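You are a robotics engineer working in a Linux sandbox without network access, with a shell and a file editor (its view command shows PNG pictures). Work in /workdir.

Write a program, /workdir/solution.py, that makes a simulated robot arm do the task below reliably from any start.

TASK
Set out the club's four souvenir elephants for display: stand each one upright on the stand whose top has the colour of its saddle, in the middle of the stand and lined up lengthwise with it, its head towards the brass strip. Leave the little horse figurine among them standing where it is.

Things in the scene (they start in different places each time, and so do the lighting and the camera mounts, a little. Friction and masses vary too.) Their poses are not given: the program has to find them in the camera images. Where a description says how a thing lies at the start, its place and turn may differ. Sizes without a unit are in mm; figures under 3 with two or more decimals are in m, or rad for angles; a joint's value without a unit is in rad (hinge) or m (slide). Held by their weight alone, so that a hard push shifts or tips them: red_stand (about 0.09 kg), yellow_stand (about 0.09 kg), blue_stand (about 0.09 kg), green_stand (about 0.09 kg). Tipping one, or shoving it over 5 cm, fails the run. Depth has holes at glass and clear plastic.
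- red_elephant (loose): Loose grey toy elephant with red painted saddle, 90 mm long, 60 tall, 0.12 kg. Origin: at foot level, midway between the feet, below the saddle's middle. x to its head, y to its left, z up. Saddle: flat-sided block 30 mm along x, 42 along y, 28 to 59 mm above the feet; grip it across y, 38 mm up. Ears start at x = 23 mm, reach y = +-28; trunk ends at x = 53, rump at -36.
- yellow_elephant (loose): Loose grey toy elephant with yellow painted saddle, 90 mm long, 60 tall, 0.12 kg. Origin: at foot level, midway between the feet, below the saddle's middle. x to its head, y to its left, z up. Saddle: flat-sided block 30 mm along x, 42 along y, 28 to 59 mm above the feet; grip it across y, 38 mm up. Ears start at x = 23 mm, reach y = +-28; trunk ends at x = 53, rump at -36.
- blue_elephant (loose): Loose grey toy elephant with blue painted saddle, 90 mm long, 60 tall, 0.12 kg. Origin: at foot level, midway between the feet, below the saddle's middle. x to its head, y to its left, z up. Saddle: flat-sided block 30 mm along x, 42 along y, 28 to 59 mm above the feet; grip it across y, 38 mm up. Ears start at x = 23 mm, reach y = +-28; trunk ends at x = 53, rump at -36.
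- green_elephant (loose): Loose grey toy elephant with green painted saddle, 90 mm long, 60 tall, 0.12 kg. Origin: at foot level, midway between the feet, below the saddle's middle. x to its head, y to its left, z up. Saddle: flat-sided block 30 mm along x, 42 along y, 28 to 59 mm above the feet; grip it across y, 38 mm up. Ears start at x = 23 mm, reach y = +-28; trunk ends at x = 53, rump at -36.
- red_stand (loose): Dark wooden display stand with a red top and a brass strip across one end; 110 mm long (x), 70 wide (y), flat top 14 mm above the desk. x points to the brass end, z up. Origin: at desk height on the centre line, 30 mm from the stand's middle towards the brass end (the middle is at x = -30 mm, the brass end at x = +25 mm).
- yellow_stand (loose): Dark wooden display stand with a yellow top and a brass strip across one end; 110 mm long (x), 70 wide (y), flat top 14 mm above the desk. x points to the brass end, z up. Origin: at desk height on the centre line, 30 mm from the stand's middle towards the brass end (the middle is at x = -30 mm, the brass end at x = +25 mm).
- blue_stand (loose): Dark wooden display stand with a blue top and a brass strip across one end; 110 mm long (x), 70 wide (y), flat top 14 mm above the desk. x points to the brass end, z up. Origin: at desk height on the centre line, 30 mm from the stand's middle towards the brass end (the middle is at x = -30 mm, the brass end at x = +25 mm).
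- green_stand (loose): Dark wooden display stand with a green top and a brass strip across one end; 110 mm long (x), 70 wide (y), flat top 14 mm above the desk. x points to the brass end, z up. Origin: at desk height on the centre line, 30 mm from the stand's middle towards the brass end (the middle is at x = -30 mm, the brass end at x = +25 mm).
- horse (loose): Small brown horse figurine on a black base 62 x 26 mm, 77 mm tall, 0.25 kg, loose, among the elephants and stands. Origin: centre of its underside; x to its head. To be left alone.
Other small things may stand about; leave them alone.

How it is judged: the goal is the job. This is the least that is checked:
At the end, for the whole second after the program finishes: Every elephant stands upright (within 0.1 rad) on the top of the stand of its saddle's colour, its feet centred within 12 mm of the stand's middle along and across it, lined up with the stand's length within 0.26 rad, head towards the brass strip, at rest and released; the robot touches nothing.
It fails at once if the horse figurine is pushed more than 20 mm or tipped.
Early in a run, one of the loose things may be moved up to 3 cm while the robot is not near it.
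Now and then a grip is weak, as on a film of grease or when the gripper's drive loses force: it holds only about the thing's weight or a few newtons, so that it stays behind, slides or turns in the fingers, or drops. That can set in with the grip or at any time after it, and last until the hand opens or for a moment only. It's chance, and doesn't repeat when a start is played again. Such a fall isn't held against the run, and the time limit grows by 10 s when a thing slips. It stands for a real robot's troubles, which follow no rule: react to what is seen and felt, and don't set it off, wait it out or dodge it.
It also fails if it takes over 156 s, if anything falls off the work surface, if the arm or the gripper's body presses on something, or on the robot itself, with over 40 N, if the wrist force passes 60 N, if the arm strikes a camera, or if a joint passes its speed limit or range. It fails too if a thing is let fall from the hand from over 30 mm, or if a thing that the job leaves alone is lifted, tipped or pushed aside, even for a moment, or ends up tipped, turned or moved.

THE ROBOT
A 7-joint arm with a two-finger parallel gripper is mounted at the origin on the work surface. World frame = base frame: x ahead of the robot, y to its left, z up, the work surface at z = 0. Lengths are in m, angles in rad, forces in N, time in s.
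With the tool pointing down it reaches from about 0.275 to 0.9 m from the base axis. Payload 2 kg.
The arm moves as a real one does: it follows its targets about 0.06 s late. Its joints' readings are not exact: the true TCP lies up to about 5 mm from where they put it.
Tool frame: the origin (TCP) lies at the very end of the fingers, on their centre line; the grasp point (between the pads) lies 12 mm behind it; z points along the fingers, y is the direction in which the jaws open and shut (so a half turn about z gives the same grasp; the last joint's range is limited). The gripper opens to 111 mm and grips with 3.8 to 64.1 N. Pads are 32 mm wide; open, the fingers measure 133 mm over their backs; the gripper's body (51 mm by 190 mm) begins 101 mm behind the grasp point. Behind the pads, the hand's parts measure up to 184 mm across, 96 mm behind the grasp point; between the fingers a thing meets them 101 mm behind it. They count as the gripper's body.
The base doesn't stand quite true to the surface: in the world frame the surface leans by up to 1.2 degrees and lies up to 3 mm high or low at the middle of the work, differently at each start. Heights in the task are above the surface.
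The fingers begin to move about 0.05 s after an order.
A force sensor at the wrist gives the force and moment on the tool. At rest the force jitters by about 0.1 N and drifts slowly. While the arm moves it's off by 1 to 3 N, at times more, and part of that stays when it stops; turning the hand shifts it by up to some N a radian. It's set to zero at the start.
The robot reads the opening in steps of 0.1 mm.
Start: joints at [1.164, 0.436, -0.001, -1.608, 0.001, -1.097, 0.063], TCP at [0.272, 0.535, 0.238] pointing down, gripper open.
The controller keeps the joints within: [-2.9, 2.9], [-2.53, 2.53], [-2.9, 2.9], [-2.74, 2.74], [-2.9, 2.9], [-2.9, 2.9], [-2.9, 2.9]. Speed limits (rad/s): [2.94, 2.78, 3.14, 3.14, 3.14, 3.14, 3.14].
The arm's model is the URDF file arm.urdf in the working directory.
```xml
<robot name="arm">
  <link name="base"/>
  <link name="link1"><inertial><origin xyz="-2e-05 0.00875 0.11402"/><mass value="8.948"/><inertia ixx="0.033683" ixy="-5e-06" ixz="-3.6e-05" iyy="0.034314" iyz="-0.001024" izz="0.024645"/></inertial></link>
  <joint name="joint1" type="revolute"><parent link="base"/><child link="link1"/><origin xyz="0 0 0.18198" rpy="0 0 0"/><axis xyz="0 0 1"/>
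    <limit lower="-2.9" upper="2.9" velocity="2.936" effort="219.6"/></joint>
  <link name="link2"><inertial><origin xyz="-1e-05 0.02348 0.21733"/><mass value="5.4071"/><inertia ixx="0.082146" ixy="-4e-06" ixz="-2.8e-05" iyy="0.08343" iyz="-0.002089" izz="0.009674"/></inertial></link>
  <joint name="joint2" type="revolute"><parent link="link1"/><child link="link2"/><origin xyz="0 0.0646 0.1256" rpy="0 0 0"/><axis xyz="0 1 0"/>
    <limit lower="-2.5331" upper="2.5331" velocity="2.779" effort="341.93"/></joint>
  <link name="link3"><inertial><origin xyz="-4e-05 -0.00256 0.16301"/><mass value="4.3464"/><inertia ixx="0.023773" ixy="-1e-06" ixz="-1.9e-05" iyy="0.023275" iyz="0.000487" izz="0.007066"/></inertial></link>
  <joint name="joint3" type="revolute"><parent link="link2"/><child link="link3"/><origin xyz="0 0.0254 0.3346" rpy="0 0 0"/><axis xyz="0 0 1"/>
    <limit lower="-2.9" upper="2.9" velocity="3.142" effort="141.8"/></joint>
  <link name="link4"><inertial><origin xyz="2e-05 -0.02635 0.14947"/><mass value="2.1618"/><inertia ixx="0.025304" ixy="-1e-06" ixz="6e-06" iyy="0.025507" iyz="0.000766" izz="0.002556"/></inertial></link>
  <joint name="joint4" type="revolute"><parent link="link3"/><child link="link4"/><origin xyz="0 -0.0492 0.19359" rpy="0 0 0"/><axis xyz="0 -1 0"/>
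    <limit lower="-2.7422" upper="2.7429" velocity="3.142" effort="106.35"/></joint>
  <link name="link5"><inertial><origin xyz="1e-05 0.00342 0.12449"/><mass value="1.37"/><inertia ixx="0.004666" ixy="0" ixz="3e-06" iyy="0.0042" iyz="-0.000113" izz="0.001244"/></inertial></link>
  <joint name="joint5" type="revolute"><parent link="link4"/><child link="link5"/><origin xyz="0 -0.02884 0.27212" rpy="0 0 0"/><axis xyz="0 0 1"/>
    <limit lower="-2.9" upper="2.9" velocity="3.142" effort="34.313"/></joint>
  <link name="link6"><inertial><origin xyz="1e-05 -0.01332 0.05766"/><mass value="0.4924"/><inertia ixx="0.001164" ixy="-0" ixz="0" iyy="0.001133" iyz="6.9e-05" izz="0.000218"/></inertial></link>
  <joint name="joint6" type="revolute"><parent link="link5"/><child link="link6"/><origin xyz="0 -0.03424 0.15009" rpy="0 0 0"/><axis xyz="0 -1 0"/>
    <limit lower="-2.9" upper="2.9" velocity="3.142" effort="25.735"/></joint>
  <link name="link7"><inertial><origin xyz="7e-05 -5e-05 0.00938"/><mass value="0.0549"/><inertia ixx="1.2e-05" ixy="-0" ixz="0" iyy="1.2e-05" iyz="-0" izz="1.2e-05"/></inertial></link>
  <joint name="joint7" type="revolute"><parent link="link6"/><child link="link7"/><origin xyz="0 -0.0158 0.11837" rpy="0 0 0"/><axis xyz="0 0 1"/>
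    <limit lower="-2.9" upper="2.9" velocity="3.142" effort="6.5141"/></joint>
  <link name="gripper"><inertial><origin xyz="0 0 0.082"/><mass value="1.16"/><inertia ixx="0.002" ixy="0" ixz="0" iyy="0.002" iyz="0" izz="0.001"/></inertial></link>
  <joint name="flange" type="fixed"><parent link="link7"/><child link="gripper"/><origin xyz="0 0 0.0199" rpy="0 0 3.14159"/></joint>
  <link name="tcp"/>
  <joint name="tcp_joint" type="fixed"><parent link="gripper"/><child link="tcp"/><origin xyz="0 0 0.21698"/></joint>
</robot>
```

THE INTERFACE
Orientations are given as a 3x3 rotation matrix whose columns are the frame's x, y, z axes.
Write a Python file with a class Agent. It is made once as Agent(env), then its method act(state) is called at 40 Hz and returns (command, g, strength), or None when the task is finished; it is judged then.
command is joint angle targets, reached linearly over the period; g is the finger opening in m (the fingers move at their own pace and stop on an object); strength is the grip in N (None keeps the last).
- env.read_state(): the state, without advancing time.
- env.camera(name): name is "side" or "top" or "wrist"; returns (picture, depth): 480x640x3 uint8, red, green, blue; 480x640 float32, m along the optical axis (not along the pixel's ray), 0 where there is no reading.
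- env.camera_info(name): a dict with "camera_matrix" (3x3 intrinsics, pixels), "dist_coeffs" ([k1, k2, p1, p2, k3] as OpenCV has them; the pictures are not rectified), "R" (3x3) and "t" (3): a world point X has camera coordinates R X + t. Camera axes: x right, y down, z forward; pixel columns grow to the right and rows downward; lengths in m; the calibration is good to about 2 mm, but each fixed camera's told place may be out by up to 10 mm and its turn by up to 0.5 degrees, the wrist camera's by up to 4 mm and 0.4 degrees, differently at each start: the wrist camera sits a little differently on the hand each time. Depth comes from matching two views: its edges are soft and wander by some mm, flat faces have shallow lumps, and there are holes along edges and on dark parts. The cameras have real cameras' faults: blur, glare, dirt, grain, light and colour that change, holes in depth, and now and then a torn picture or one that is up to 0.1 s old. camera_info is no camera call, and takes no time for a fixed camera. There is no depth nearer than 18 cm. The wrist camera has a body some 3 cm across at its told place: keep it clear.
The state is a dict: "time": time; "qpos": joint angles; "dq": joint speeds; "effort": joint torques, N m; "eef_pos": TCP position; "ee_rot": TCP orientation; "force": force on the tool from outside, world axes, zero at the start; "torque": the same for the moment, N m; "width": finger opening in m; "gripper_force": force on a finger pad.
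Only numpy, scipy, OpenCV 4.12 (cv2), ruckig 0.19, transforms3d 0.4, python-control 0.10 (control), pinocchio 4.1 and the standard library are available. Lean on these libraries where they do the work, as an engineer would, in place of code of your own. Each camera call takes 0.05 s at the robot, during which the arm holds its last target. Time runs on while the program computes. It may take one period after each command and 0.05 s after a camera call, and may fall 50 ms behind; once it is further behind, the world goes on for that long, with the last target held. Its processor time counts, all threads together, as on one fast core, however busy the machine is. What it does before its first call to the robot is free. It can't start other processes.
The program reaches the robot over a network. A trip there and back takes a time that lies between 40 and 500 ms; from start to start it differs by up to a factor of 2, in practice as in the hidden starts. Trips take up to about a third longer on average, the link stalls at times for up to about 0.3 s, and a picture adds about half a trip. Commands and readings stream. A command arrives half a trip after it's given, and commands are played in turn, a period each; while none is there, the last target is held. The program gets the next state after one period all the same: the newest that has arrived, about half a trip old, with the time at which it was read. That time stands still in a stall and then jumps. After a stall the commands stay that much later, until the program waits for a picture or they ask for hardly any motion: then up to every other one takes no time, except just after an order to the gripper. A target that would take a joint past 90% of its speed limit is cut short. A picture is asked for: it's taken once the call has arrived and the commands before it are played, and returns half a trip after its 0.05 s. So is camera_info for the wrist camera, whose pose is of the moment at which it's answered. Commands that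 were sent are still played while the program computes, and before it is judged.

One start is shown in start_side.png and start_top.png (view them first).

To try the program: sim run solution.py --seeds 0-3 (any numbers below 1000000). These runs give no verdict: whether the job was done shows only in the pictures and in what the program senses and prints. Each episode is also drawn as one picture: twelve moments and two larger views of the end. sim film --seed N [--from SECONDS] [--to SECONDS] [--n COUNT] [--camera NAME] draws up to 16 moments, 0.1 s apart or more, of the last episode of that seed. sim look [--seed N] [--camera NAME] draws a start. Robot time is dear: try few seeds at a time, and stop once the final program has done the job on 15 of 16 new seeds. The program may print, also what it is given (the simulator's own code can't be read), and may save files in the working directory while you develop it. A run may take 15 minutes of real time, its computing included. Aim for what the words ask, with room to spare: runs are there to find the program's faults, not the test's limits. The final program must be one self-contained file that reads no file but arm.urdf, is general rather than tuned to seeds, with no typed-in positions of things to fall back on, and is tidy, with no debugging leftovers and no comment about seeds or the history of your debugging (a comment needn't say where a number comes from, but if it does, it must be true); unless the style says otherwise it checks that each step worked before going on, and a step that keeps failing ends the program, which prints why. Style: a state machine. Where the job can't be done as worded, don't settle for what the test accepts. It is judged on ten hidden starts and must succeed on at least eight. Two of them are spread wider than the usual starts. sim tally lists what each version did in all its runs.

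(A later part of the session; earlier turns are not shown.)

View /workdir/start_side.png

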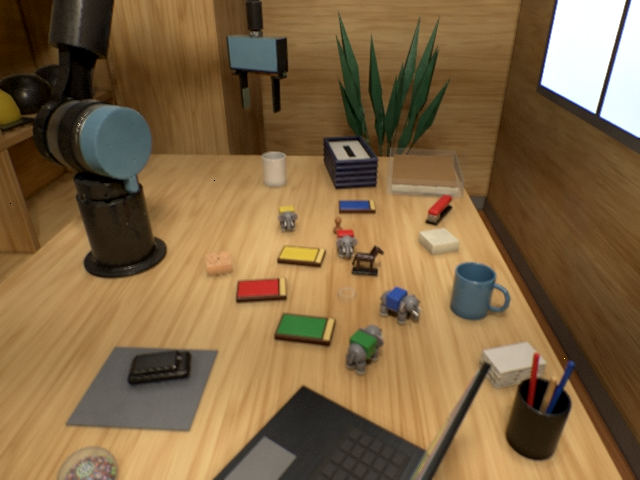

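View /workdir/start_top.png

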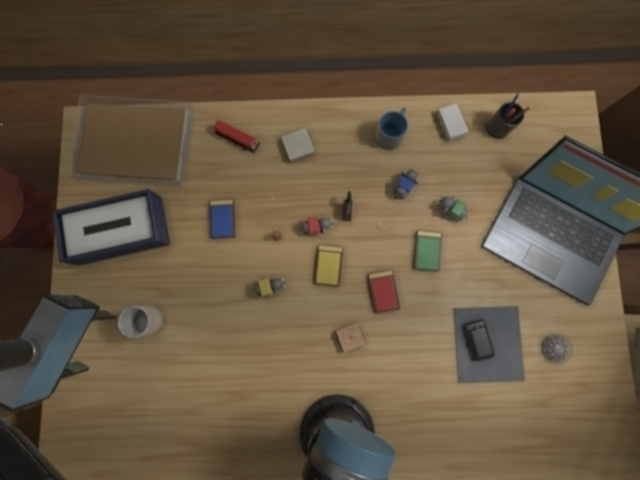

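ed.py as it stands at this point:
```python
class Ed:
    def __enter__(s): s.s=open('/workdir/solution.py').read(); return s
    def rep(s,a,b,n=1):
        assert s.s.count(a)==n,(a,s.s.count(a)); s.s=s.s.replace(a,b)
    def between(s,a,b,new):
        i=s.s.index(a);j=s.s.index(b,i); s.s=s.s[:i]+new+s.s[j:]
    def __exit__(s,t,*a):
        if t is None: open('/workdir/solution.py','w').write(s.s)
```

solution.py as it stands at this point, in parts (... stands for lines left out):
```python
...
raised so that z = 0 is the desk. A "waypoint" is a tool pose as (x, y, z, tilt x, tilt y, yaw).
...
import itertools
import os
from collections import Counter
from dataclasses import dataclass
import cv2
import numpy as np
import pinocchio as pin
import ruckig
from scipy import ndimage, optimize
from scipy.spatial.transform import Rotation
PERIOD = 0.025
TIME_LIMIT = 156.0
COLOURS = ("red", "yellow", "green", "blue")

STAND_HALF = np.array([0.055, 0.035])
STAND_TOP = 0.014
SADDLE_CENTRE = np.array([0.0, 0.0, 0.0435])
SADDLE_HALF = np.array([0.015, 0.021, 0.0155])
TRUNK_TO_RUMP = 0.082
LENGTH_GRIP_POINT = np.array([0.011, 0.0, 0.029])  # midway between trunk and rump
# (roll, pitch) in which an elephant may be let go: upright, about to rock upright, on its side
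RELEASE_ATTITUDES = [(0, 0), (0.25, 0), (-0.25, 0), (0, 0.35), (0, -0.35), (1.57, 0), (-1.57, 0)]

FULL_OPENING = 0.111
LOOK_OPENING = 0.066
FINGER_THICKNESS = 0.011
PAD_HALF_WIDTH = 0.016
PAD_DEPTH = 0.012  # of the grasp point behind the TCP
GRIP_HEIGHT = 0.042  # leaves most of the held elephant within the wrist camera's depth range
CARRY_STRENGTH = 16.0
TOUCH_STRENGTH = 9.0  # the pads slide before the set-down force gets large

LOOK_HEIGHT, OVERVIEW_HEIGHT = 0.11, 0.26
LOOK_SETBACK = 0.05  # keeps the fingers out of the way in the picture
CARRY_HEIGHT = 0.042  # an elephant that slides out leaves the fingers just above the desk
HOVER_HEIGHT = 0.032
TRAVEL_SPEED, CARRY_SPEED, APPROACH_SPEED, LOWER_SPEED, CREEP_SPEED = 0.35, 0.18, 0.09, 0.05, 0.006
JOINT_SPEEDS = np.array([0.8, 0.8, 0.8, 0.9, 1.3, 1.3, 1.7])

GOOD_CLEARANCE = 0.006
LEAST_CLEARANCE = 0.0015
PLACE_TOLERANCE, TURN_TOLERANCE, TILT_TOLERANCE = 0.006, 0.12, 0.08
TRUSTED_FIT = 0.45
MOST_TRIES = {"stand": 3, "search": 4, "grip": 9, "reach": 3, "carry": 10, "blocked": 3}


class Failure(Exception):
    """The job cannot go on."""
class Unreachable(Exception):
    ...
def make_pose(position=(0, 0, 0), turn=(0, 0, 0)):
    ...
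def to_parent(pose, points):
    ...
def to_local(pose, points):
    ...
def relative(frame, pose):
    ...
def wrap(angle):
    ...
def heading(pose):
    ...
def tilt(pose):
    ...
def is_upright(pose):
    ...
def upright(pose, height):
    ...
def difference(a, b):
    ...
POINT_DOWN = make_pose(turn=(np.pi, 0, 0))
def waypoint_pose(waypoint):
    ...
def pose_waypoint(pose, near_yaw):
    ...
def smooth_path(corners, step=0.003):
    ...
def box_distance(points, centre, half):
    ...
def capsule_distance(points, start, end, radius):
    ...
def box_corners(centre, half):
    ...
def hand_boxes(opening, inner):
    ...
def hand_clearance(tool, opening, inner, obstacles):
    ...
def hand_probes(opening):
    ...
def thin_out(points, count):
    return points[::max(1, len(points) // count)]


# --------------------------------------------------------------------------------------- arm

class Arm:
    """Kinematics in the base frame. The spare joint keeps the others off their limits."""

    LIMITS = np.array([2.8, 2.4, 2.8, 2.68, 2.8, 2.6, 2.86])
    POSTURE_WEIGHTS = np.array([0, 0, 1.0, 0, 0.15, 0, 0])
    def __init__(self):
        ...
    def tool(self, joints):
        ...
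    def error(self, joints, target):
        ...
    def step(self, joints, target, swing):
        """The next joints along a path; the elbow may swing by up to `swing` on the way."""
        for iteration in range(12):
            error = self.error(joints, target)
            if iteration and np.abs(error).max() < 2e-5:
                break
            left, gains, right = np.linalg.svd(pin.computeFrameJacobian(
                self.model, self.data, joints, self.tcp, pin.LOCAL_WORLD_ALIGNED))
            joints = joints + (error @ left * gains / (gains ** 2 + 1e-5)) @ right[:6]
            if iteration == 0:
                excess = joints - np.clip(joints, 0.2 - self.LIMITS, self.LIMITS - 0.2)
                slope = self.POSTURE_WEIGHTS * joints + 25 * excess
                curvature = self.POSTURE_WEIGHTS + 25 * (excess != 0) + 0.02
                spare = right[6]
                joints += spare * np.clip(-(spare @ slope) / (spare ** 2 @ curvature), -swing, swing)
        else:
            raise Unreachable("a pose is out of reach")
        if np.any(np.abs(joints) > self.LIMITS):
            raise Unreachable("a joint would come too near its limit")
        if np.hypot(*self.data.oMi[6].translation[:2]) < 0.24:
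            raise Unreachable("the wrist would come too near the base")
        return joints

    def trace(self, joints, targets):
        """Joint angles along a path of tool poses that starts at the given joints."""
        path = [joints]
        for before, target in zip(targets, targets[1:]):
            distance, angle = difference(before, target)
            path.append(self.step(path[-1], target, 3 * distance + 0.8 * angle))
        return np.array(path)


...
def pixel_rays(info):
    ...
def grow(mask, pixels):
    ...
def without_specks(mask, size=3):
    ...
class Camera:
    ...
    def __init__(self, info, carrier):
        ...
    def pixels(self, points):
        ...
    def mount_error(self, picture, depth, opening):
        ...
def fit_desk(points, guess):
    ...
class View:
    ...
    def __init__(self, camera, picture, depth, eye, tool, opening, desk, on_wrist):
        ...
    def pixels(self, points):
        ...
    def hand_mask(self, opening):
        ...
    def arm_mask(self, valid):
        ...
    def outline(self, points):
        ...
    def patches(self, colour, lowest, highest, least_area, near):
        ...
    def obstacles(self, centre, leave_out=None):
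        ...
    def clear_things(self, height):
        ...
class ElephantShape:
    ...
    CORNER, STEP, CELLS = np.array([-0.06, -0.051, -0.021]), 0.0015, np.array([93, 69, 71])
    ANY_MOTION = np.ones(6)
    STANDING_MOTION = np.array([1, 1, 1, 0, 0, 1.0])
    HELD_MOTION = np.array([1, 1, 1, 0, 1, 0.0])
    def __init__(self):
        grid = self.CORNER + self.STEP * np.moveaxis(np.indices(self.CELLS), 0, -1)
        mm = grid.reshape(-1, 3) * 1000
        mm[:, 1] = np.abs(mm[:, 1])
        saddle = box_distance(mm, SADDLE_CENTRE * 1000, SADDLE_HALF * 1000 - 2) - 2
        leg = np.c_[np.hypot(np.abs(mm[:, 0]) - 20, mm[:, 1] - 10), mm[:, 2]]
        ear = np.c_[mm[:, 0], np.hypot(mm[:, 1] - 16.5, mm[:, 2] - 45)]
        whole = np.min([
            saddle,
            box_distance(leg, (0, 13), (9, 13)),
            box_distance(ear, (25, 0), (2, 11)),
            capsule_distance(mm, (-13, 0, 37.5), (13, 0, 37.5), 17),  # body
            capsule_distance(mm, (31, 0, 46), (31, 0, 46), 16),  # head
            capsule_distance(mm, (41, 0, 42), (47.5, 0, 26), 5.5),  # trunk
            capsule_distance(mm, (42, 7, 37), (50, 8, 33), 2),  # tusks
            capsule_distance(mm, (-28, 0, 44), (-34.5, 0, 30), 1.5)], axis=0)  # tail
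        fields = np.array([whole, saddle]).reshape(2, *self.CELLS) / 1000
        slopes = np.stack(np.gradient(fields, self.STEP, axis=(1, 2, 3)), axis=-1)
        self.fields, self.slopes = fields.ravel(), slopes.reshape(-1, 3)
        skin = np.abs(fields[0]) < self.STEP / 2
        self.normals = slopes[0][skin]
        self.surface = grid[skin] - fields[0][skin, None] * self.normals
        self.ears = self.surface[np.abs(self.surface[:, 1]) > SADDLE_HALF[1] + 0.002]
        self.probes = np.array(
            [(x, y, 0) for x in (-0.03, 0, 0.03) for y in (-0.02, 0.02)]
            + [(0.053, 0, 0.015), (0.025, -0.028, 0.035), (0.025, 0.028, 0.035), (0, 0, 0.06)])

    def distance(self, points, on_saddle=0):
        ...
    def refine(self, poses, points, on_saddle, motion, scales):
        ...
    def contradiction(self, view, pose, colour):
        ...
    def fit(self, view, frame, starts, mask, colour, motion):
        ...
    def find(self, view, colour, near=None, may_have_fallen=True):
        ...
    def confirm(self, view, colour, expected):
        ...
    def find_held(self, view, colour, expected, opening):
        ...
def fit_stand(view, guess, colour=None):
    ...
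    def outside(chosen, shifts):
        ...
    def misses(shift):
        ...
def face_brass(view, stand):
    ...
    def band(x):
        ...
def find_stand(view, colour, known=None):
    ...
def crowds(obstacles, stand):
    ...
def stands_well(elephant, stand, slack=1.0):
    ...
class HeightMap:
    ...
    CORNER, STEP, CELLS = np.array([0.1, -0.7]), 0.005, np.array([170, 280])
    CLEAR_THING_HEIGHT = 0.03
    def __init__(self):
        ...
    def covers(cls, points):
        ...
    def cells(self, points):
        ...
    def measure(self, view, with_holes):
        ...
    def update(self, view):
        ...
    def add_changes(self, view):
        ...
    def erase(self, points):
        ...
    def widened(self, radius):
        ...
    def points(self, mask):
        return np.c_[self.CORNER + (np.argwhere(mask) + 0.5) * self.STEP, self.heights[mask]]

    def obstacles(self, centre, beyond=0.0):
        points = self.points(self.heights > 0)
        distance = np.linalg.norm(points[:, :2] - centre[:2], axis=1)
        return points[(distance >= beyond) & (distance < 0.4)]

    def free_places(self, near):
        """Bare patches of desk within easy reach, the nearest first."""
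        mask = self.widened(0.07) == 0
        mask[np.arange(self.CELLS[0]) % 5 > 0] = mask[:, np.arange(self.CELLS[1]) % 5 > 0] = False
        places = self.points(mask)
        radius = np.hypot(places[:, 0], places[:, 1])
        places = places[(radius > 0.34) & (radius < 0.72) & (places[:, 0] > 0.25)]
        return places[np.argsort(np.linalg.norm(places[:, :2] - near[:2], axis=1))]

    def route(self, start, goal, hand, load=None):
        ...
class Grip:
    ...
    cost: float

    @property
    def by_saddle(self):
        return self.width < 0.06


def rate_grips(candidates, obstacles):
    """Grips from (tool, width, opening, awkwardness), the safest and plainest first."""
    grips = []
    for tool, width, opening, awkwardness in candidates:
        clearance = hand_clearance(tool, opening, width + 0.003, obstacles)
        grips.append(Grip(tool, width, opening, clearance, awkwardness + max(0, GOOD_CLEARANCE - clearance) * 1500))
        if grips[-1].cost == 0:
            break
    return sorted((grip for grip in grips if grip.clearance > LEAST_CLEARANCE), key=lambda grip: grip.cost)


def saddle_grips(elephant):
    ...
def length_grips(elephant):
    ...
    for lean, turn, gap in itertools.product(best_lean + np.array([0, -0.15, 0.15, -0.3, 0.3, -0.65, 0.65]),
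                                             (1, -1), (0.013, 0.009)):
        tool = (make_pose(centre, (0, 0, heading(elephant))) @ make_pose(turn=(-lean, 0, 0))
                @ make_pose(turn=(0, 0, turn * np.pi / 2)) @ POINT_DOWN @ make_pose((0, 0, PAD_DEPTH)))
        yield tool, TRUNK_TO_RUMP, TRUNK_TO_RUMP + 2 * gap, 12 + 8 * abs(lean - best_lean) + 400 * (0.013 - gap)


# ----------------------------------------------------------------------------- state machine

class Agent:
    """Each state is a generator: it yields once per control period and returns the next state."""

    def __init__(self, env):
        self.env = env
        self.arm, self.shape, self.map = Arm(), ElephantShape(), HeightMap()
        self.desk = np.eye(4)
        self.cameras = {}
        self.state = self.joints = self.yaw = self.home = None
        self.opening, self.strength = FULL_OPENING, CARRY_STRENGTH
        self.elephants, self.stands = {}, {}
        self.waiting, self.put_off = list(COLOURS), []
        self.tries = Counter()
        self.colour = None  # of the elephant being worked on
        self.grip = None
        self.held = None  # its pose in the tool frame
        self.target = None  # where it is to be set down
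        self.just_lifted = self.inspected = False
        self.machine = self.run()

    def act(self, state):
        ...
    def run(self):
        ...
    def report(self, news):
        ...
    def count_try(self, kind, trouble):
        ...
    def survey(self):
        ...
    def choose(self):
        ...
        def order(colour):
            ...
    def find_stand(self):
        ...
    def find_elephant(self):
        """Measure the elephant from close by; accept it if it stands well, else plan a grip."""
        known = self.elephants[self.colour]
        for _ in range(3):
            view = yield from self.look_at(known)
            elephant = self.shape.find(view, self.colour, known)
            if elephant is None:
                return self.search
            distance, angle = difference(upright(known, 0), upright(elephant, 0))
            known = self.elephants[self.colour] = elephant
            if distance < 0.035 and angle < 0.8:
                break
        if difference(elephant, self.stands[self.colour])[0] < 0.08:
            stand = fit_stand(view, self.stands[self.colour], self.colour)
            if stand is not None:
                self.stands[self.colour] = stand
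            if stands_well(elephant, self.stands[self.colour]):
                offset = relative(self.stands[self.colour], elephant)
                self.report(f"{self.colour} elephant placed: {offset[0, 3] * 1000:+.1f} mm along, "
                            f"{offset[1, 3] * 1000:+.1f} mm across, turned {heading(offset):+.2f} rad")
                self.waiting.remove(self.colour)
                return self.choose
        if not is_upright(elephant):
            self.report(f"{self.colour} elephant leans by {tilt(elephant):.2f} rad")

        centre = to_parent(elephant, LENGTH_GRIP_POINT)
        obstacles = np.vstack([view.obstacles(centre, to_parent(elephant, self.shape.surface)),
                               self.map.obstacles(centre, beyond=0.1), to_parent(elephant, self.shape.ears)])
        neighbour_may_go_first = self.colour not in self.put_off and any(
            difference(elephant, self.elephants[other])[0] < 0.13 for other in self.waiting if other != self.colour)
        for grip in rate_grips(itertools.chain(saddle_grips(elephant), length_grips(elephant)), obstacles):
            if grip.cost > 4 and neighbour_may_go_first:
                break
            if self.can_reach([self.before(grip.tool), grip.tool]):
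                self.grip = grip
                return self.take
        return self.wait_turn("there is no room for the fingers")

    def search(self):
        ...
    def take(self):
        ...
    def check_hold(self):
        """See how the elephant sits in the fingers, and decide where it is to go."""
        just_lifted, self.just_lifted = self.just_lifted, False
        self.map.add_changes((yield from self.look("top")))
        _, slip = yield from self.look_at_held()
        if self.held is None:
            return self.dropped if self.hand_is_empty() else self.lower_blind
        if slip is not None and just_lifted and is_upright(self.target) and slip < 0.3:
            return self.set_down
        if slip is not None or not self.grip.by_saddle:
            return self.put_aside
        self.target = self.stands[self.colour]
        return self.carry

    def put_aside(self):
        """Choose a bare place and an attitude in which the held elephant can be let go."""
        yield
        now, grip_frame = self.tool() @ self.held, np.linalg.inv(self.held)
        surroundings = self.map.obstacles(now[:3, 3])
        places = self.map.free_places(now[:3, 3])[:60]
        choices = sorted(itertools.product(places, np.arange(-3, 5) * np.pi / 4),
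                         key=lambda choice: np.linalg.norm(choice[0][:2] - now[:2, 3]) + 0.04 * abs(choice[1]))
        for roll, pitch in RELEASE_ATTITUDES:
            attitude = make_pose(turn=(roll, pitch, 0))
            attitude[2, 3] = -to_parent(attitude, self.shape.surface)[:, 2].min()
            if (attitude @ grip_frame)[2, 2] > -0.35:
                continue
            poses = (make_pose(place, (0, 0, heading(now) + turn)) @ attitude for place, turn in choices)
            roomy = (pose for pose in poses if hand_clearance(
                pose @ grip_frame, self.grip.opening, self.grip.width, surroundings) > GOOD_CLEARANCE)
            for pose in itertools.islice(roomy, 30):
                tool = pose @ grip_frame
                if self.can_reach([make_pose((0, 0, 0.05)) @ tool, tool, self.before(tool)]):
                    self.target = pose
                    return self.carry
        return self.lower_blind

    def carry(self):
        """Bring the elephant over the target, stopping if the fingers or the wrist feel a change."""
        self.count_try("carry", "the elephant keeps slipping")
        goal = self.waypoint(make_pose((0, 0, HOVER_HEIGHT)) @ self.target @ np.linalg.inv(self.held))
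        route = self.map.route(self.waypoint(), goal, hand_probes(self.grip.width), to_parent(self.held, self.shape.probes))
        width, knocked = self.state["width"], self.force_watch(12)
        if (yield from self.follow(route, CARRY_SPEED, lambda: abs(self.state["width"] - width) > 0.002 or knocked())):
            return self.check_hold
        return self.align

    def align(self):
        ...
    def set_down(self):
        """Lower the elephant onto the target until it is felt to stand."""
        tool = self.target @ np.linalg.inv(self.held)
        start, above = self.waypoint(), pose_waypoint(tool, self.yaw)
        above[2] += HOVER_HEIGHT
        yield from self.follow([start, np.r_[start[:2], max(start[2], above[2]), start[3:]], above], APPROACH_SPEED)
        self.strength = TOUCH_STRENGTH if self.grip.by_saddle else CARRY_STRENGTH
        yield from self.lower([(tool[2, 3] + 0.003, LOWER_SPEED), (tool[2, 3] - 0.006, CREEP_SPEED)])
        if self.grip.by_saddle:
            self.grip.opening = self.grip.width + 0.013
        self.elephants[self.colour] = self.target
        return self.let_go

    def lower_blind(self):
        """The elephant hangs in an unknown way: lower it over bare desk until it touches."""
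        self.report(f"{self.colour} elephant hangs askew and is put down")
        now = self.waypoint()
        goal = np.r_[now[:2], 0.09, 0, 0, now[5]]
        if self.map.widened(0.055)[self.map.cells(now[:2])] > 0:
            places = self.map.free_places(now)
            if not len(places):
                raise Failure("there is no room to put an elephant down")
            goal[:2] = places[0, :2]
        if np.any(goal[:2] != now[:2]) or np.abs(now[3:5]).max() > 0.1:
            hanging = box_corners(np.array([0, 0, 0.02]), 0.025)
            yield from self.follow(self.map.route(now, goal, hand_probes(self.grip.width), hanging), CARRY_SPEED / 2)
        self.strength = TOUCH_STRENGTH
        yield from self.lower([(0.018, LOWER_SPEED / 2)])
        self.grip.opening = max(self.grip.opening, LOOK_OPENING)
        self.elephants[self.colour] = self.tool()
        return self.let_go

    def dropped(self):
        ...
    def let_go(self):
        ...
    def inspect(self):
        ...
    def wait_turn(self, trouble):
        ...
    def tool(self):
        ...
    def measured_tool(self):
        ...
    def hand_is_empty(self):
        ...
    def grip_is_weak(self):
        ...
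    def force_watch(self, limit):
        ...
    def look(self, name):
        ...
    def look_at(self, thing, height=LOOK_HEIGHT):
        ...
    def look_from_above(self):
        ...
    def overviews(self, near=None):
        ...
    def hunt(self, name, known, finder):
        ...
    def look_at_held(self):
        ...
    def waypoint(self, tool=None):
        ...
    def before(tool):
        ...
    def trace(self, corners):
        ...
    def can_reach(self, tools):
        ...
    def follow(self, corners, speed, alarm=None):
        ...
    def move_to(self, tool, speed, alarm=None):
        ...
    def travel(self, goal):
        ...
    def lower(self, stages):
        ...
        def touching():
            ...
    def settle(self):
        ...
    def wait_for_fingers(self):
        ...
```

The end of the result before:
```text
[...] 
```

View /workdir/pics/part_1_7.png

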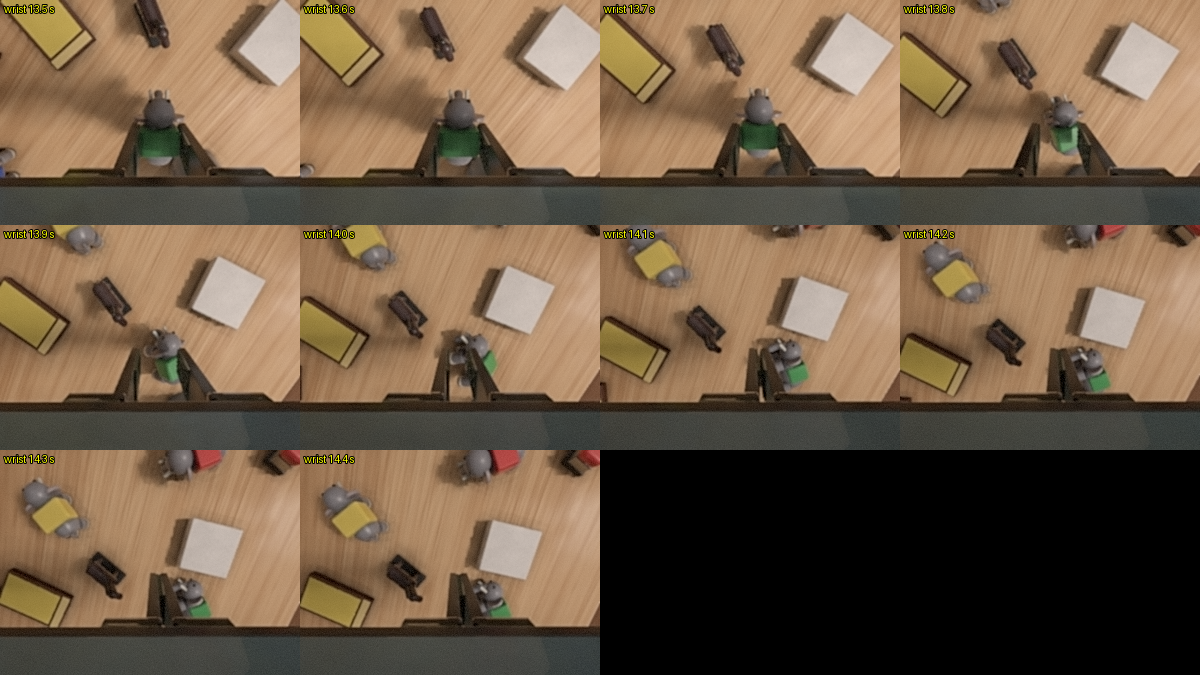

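```bash
cd /workdir; python - <<'EOF'
from ed import Ed
with Ed() as e:
    e.rep("""            capsule_distance(mm, (41, 0, 42), (47.5, 0, 26), 5.5),  # trunk
""","""            capsule_distance(mm, (41, 0, 42), (47.5, 0, 30), 5.5),  # trunk
            capsule_distance(mm, (48, 0, 30), (47.5, 0, 17), 5),
""")
    e.rep("0.35, 0.18, 0.09","0.35, 0.13, 0.09")
    e.rep("= 0.006, 0.12, 0.08","= 0.005, 0.12, 0.08")
    e.rep("return self.width < 0.06","return self.width < 0.05")
    e.rep("TRUNK_TO_RUMP = 0.082\n","TRUNK_TO_RUMP, FEET_TO_SADDLE = 0.082, 0.059\n")
    e.rep('''# ----------------------------------------------------------------------------- state machine''','''def height_grips(elephant):
    """By feet and saddle, for moving a lying elephant to where there is room to roll it upright."""
    if abs(elephant[2, 1]) < 0.85:
        return
    for lean, turn, shift, gap in itertools.product((0, -0.35, 0.35), (0, np.pi), (0, -0.008), (0.012, 0.007)):
        centre = to_parent(elephant, np.array([shift, 0, FEET_TO_SADDLE / 2])) + (0, 0, 0.005)
        tool = (make_pose(centre, (0, 0, heading(elephant) + turn)) @ make_pose(turn=(0, lean, 0))
                @ POINT_DOWN @ make_pose((0, 0, PAD_DEPTH)))
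        yield tool, FEET_TO_SADDLE, FEET_TO_SADDLE + 2 * gap, 20 + 8 * abs(lean) + 400 * (0.012 - gap - shift)


# ----------------------------------------------------------------------------- state machine''')
    e.rep('''def rate_grips(candidates, obstacles):
    """Grips from (tool, width, opening, awkwardness), the safest and plainest first."""
    grips = []
    for tool, width, opening, awkwardness in candidates:
''','''def possible_grips(elephant, obstacles):
    """The grips that have room, the safest and plainest first."""
    grips = []
    for tool, width, opening, awkwardness in itertools.chain(
            saddle_grips(elephant), length_grips(elephant), height_grips(elephant)):
''')
    e.rep("rate_grips(itertools.chain(saddle_grips(elephant), length_grips(elephant)), obstacles)","possible_grips(elephant, obstacles)")
    e.rep("""    def free_places(self, near):
        \"\"\"Bare patches of desk within easy reach, the nearest first.\"\"\"
        mask = self.widened(0.07) == 0
        mask[np.arange(self.CELLS[0]) % 5 > 0] = mask[:, np.arange(self.CELLS[1]) % 5 > 0] = False""","""    def free_places(self, near, room):
        \"\"\"The middles of bare patches of desk within easy reach, the nearest first.\"\"\"
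        mask = (self.widened(room) == 0) & np.all(np.indices(self.CELLS) % 4 == 0, axis=0)""")
    e.rep("""        places = self.map.free_places(now[:3, 3])[:60]
""","""        places = self.map.free_places(now[:3, 3], 0.06 if self.grip.by_saddle else 0.08)[:100]
""")
    e.rep("""            attitude = make_pose(turn=(roll, pitch, 0))
            attitude[2, 3] = -to_parent(attitude, self.shape.surface)[:, 2].min()
""","""            attitude = make_pose(turn=(roll, pitch, 0)) @ make_pose(-LENGTH_GRIP_POINT)
            attitude[2, 3] -= to_parent(attitude, self.shape.surface)[:, 2].min()
""")
    e.rep("""        if self.map.widened(0.055)[self.map.cells(now[:2])] > 0:
            places = self.map.free_places(now)""","""        if self.map.widened(0.055)[self.map.cells(now[:2])] > STAND_TOP + 0.008:
            places = self.map.free_places(now, 0.06)""")
    e.rep("""        yield from self.lower([(0.018, LOWER_SPEED / 2)])""","""        yield from self.lower([(STAND_TOP + 0.008, LOWER_SPEED / 2)])""")
    e.rep("""        if slip is not None or not self.grip.by_saddle:
            return self.put_aside
""","""        far_to_go = difference(self.tool() @ self.held, self.stands[self.colour])[0] > 0.15
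        if not self.grip.by_saddle or slip is not None and (slip > 0.3 or far_to_go):
            return self.put_aside
""")
    e.rep("""        width, knocked = self.state["width"], self.force_watch(12)
        if (yield from self.follow(route, CARRY_SPEED, lambda: abs(self.state["width"] - width) > 0.002 or knocked())):
            return self.check_hold
        return self.align
""","""        width, was_weak, knocked = self.state["width"], self.grip_is_weak(), self.force_watch(12)

        def alarm():
            return abs(self.state["width"] - width) > 0.002 or knocked() or (self.grip_is_weak() and not was_weak)

        return self.check_hold if (yield from self.follow(route, CARRY_SPEED, alarm)) else self.align
""")
    e.rep("(tool[2, 3] + 0.003, LOWER_SPEED)","(tool[2, 3] + 0.005, LOWER_SPEED)")
    e.rep("""        self.held = None  # its pose in the tool frame""","""        self.held = None  # its pose in the tool frame""")
EOF
cat > kin.py <<'EOF'
import numpy as np,solution as S,sys,time
np.set_printoptions(precision=2,suppress=True,linewidth=160)
rng=np.random.default_rng(int(sys.argv[1]));A=S.Agent(None);bad=0;vmax=0;qm=np.zeros(7);T=[]
def run(g):
    global vmax,qm
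    n=0;q=A.joints
    for _ in g:
        vmax=max(vmax,np.abs(A.joints-q).max()/.025);q=A.joints;n+=1;qm=np.maximum(qm,abs(q))
    return n*.025
def rnd(z,yaw):
    while 1:
        x,y=rng.uniform(.27,.78),rng.uniform(-.45,.48)
        if .3<np.hypot(x,y)<.83: return S.make_pose((x,y,z),(0,0,yaw))
def look(n):
    return None
    yield
A.look=look;A.map.update=lambda v:None
for ep in range(40):
    A.joints=np.array([1.164,.436,0,-1.608,0,-1.097,.063]);A.yaw=1.101;A.state=dict(width=.066);A.opening=.066;A.home=A.waypoint()
    try:
        for k in range(4):
            st=rnd(.014,rng.uniform(-.6,.6) if ep%3 else rng.uniform(-3.14,3.14));e=rnd(0,0)
            e=e@S.make_pose(turn=(0,0,rng.uniform(-3.14,3.14) if k%2 else np.arctan2(e[1,3],e[0,3])+np.pi+rng.uniform(-.4,.4)))
            t=[];ph='ls';t.append(run(A.look_at(st)));ph='le';t.append(run(A.look_at(e)))
            tool=next(S.saddle_grips(e))[0];ph='reach'
            if not A.can_reach([A.before(tool),tool]): raise S.Unreachable('can_reach')
            ph='b';t.append(run(A.travel(A.waypoint(A.before(tool)))));ph='g';t.append(run(A.move_to(tool,.09)));t.append(run(A.move_to(S.make_pose((0,0,.042))@tool,.09)))
            held=S.relative(tool,e);put=st@np.linalg.inv(held);ph='c'
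            t.append(run(A.follow(A.map.route(A.waypoint(),A.waypoint(S.make_pose((0,0,.032))@put),S.hand_probes(.042),S.to_parent(held,A.shape.probes)),.13)))
            ph='p';t.append(run(A.move_to(put,.05)));t.append(run(A.move_to(A.before(put),.13)));ph='v';t.append(run(A.look_at(st)));T.append(t)
        ph='home';run(A.travel(A.home))
    except S.Unreachable as x: print(ep,k,ph,x,'e',e[:2,3],round(S.heading(e),2),'s',st[:2,3],round(S.heading(st),2),A.joints,round(A.yaw,2))
print(vmax,qm,np.mean(T,0),np.max(T,0))
EOF
for i in 1 2 3; do OMP_NUM_THREADS=1 python kin.py $i > k$i.txt & done; wait; cat k?.txt
```

```text
0 0 le a joint would come too near its limit e [ 0.75 -0.16] 2.87 s [ 0.75 -0.32] 0.07 [-0.38  0.85  0.   -1.19 -0.   -1.1  -0.45] 0.07
3 0 le a joint would come too near its limit e [0.71 0.37] -2.69 s [0.31 0.35] -1.94 [ 1.12  0.51 -0.23 -1.91  0.17 -0.74  2.73] -1.94
10 2 le a joint would come too near its limit e [ 0.76 -0.31] 2.76 s [ 0.56 -0.3 ] 0.21 [-0.49  0.58  0.   -1.74 -0.   -0.83 -0.69] 0.21
14 0 le a joint would come too near its limit e [ 0.52 -0.06] 3.1 s [0.55 0.07] -0.27 [ 0.24  0.45 -0.   -1.97  0.   -0.72  0.5 ] -0.27
15 0 le a joint would come too near its limit e [ 0.3  -0.09] 2.89 s [0.5  0.33] 2.93 [ 0.58  0.63  0.   -1.63 -0.   -0.88 -2.35] 2.93
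16 0 le a joint would come too near its limit e [0.75 0.15] -2.87 s [ 0.4  -0.08] 0.14 [-0.14  0.24 -0.   -2.32  0.   -0.57 -0.28] 0.14
18 0 le a joint would come too near its limit e [ 0.54 -0.  ] -3.12 s [0.39 0.01] -1.9 [ 0.23  0.32 -0.   -2.2   0.   -0.62  2.13] -1.9
19 2 le a joint would come too near its limit e [0.68 0.41] -2.47 s [0.3  0.32] 0.4 [ 0.97  0.29  0.   -2.25 -0.   -0.6   0.57] 0.4
21 2 le a joint would come too near its limit e [ 0.38 -0.15] 2.8 s [0.41 0.21] 0.92 [ 0.51  0.33 -0.   -2.19  0.   -0.62 -0.4 ] 0.92
30 2 ls a joint would come too near its limit e [ 0.49 -0.45] 2.17 s [0.54 0.35] -2.5 [ 0.5   0.83 -0.   -1.24  0.   -1.08  0.11] 0.39
32 0 le a joint would come too near its limit e [ 0.33 -0.04] -3.03 s [ 0.46 -0.22] 0.36 [-0.44  0.4  -0.   -2.06  0.   -0.68 -0.8 ] 0.36
33 2 ls a joint would come too near its limit e [ 0.64 -0.33] 2.65 s [ 0.45 -0.18] 2.87 [ 0.71  0.43  0.   -2.01 -0.   -0.7  -2.01] 2.72
1.69993516388538 [1.18 1.07 0.67 2.5  0.57 1.23 2.86] [2.53 2.82 1.11 0.88 0.73 3.52 0.85 0.8  1.06] [4.55 4.73 1.23 0.9  0.75 7.28 0.85 0.8  1.18]
0 2 le a joint would come too near its limit e [0.59 0.45] -2.35 s [ 0.61 -0.06] -0.42 [ 0.    0.53  0.   -1.83 -0.   -0.79  0.43] -0.42
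1 2 le a joint would come too near its limit e [0.7  0.15] -3.01 s [0.72 0.18] -0.36 [ 0.34  0.73 -0.   -1.43  0.   -0.98  0.7 ] -0.36
2 0 le a joint would come too near its limit e [0.49 0.38] -2.39 s [0.57 0.35] 0.02 [ 0.65  0.62 -0.   -1.66  0.   -0.87  0.63] 0.02
9 0 le a joint would come too near its limit e [ 0.39 -0.38] 2.57 s [0.41 0.21] 2.56 [ 0.47  0.42  0.   -2.03 -0.   -0.69 -2.09] 2.56
11 3 le a joint would come too near its limit e [ 0.6  -0.25] 2.76 s [ 0.75 -0.12] 0.19 [-0.13  0.74  0.   -1.42 -0.   -0.99 -0.32] 0.19
21 0 le a joint would come too near its limit e [0.29 0.16] -2.4 s [0.45 0.21] 0.47 [ 0.51  0.36 -0.   -2.14  0.   -0.65  0.04] 0.47
22 2 le a joint would come too near its limit e [ 0.53 -0.01] -3.1 s [0.59 0.41] 0.52 [ 0.67  0.67  0.   -1.55 -0.   -0.92  0.15] 0.52
23 2 le a joint would come too near its limit e [0.41 0.41] -2.28 s [0.49 0.18] -0.48 [ 0.5   0.43  0.   -2.02 -0.   -0.7   0.98] -0.48
25 0 le a joint would come too near its limit e [0.68 0.31] -2.61 s [ 0.43 -0.24] 0.11 [-0.5   0.38 -0.   -2.1   0.   -0.66 -0.61] 0.11
26 0 le a joint would come too near its limit e [ 0.62 -0.22] 2.87 s [0.52 0.34] 0.34 [ 0.67  0.54 -0.   -1.81  0.   -0.79  0.33] 0.34
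28 2 le a joint would come too near its limit e [ 0.72 -0.35] 2.77 s [0.33 0.4 ] -0.35 [ 1.06  0.44 -0.   -1.98  0.   -0.71  1.4 ] -0.35
35 2 le a joint would come too near its limit e [ 0.32 -0.23] 2.54 s [ 0.45 -0.17] -0.27 [-0.28  0.34 -0.   -2.16  0.   -0.64 -0.02] -0.27
38 2 le a joint would come too near its limit e [0.31 0.02] -3.11 s [0.72 0.14] -0.06 [ 0.26  0.7   0.   -1.5  -0.   -0.95  0.32] -0.06
1.7017127953595002 [1.35 1.02 0.75 2.56 0.62 1.25 2.86] [2.57 2.92 1.11 0.88 0.73 3.7  0.85 0.8  1.05] [5.1  4.73 1.25 0.9  0.75 7.23 0.85 0.85 1.2 ]
1 0 le a joint would come too near its limit e [ 0.66 -0.42] 2.74 s [ 0.57 -0.01] 0.47 [ 0.01  0.47 -0.   -1.93  0.   -0.74 -0.46] 0.47
2 0 le a joint would come too near its limit e [ 0.75 -0.26] 2.91 s [0.32 0.16] -0.15 [ 0.69  0.18 -0.   -2.41  0.   -0.54  0.84] -0.15
3 1 le a joint would come too near its limit e [0.66 0.37] -2.5 s [ 0.69 -0.05] 1.15 [-0.09  0.69  0.   -1.52 -0.   -0.93 -1.24] 1.15
6 0 le a joint would come too near its limit e [ 0.33 -0.  ] -3.12 s [0.37 0.01] 0.34 [ 0.1   0.19 -0.   -2.4   0.   -0.55 -0.25] 0.34
8 0 le a joint would come too near its limit e [ 0.56 -0.15] 2.97 s [ 0.44 -0.21] -0.02 [-0.39  0.36 -0.   -2.13  0.   -0.65 -0.37] -0.02
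9 2 c a joint would come too near its limit e [ 0.41 -0.13] 2.61 s [ 0.39 -0.31] 2.71 [-0.4   0.38  0.21 -2.24 -0.16 -0.53 -2.67] 2.61
17 0 le a joint would come too near its limit e [ 0.35 -0.08] 3.02 s [0.59 0.3 ] 0.21 [ 0.55  0.6  -0.   -1.7   0.   -0.85  0.34] 0.21
21 2 le a joint would come too near its limit e [ 0.56 -0.13] 2.99 s [0.35 0.01] -1.77 [ 0.26  0.25 -0.   -2.31  0.   -0.58  2.03] -1.77
23 3 le a joint would come too near its limit e [0.63 0.1 ] -2.91 s [0.34 0.02] -0.54 [ 0.27  0.16 -0.   -2.46  0.   -0.53  0.82] -0.54
30 0 le a joint would come too near its limit e [ 0.55 -0.33] 2.59 s [ 0.49 -0.05] -3.13 [ 0.36  0.68 -0.58 -1.76  0.47 -0.84  2.69] -3.13
33 2 le a joint would come too near its limit e [0.7  0.42] -2.47 s [ 0.43 -0.34] -0.54 [-0.61  0.44  0.   -1.99 -0.   -0.71 -0.07] -0.54
35 2 le a joint would come too near its limit e [0.64 0.42] -2.49 s [0.59 0.43] 0.17 [ 0.71  0.7   0.   -1.49 -0.   -0.95  0.54] 0.17
39 0 le a joint would come too near its limit e [0.53 0.31] -2.49 s [0.65 0.42] 0.4 [ 0.63  0.77 -0.   -1.36  0.   -1.02  0.24] 0.4
1.6996106376666242 [1.16 1.17 0.79 2.49 0.68 1.31 2.85] [2.63 2.79 1.11 0.88 0.72 3.57 0.85 0.8  1.05] [4.33 5.15 1.25 0.88 0.73 7.45 0.85 0.8  1.18]
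```

```bash
cd /workdir; python - <<'EOF'
from ed import Ed
with Ed() as e:
    e.rep("""    POSTURE_WEIGHTS""","""    COMFORT = np.array([2.5, 2.1, 2.5, 2.5, 2.4, 2.3, 2.45])
    POSTURE_WEIGHTS""") if False else None
    e.rep("""    POSTURE_WEIGHTS = np""","""    COMFORT = np.array([2.5, 2.1, 2.5, 2.5, 2.4, 2.3, 2.5])
    POSTURE_WEIGHTS = np""")
    e.rep("np.clip(joints, 0.2 - self.LIMITS, self.LIMITS - 0.2)","np.clip(joints, -self.COMFORT, self.COMFORT)")
    e.rep("+ 25 * excess","+ 10 * excess"); e.rep("+ 25 * (excess","+ 10 * (excess")
    e.rep("3 * distance + 0.8 * angle","8 * distance + 2.5 * angle")
EOF
for i in 1 2 3 4; do OMP_NUM_THREADS=1 python kin.py $i > k$i.txt & done; wait; cat k?.txt
```

```text
1.7018532662819474 [1.29 1.15 0.98 2.62 0.74 1.32 2.8 ] [2.55 3.15 1.11 0.88 0.73 3.9  0.85 0.8  1.05] [4.8  5.78 1.28 0.98 0.83 7.53 0.85 0.8  1.18]
1.7018344605227842 [1.45 1.12 0.9  2.52 0.76 1.29 2.71] [2.51 3.18 1.1  0.88 0.73 4.   0.85 0.8  1.06] [4.75 6.08 1.23 0.9  0.75 7.33 0.85 0.8  1.18]
1.7016015878846824 [1.4  1.23 1.06 2.61 0.77 1.34 2.75] [2.56 3.1  1.11 0.88 0.73 3.86 0.85 0.8  1.05] [5.65 5.95 1.3  0.95 0.8  8.22 0.85 0.85 1.12]
1.7022588696055818 [1.46 1.21 0.85 2.54 0.74 1.33 2.73] [2.54 3.08 1.11 0.88 0.73 3.93 0.85 0.8  1.05] [4.85 6.03 1.33 0.9  0.75 7.38 0.85 0.8  1.18]
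```

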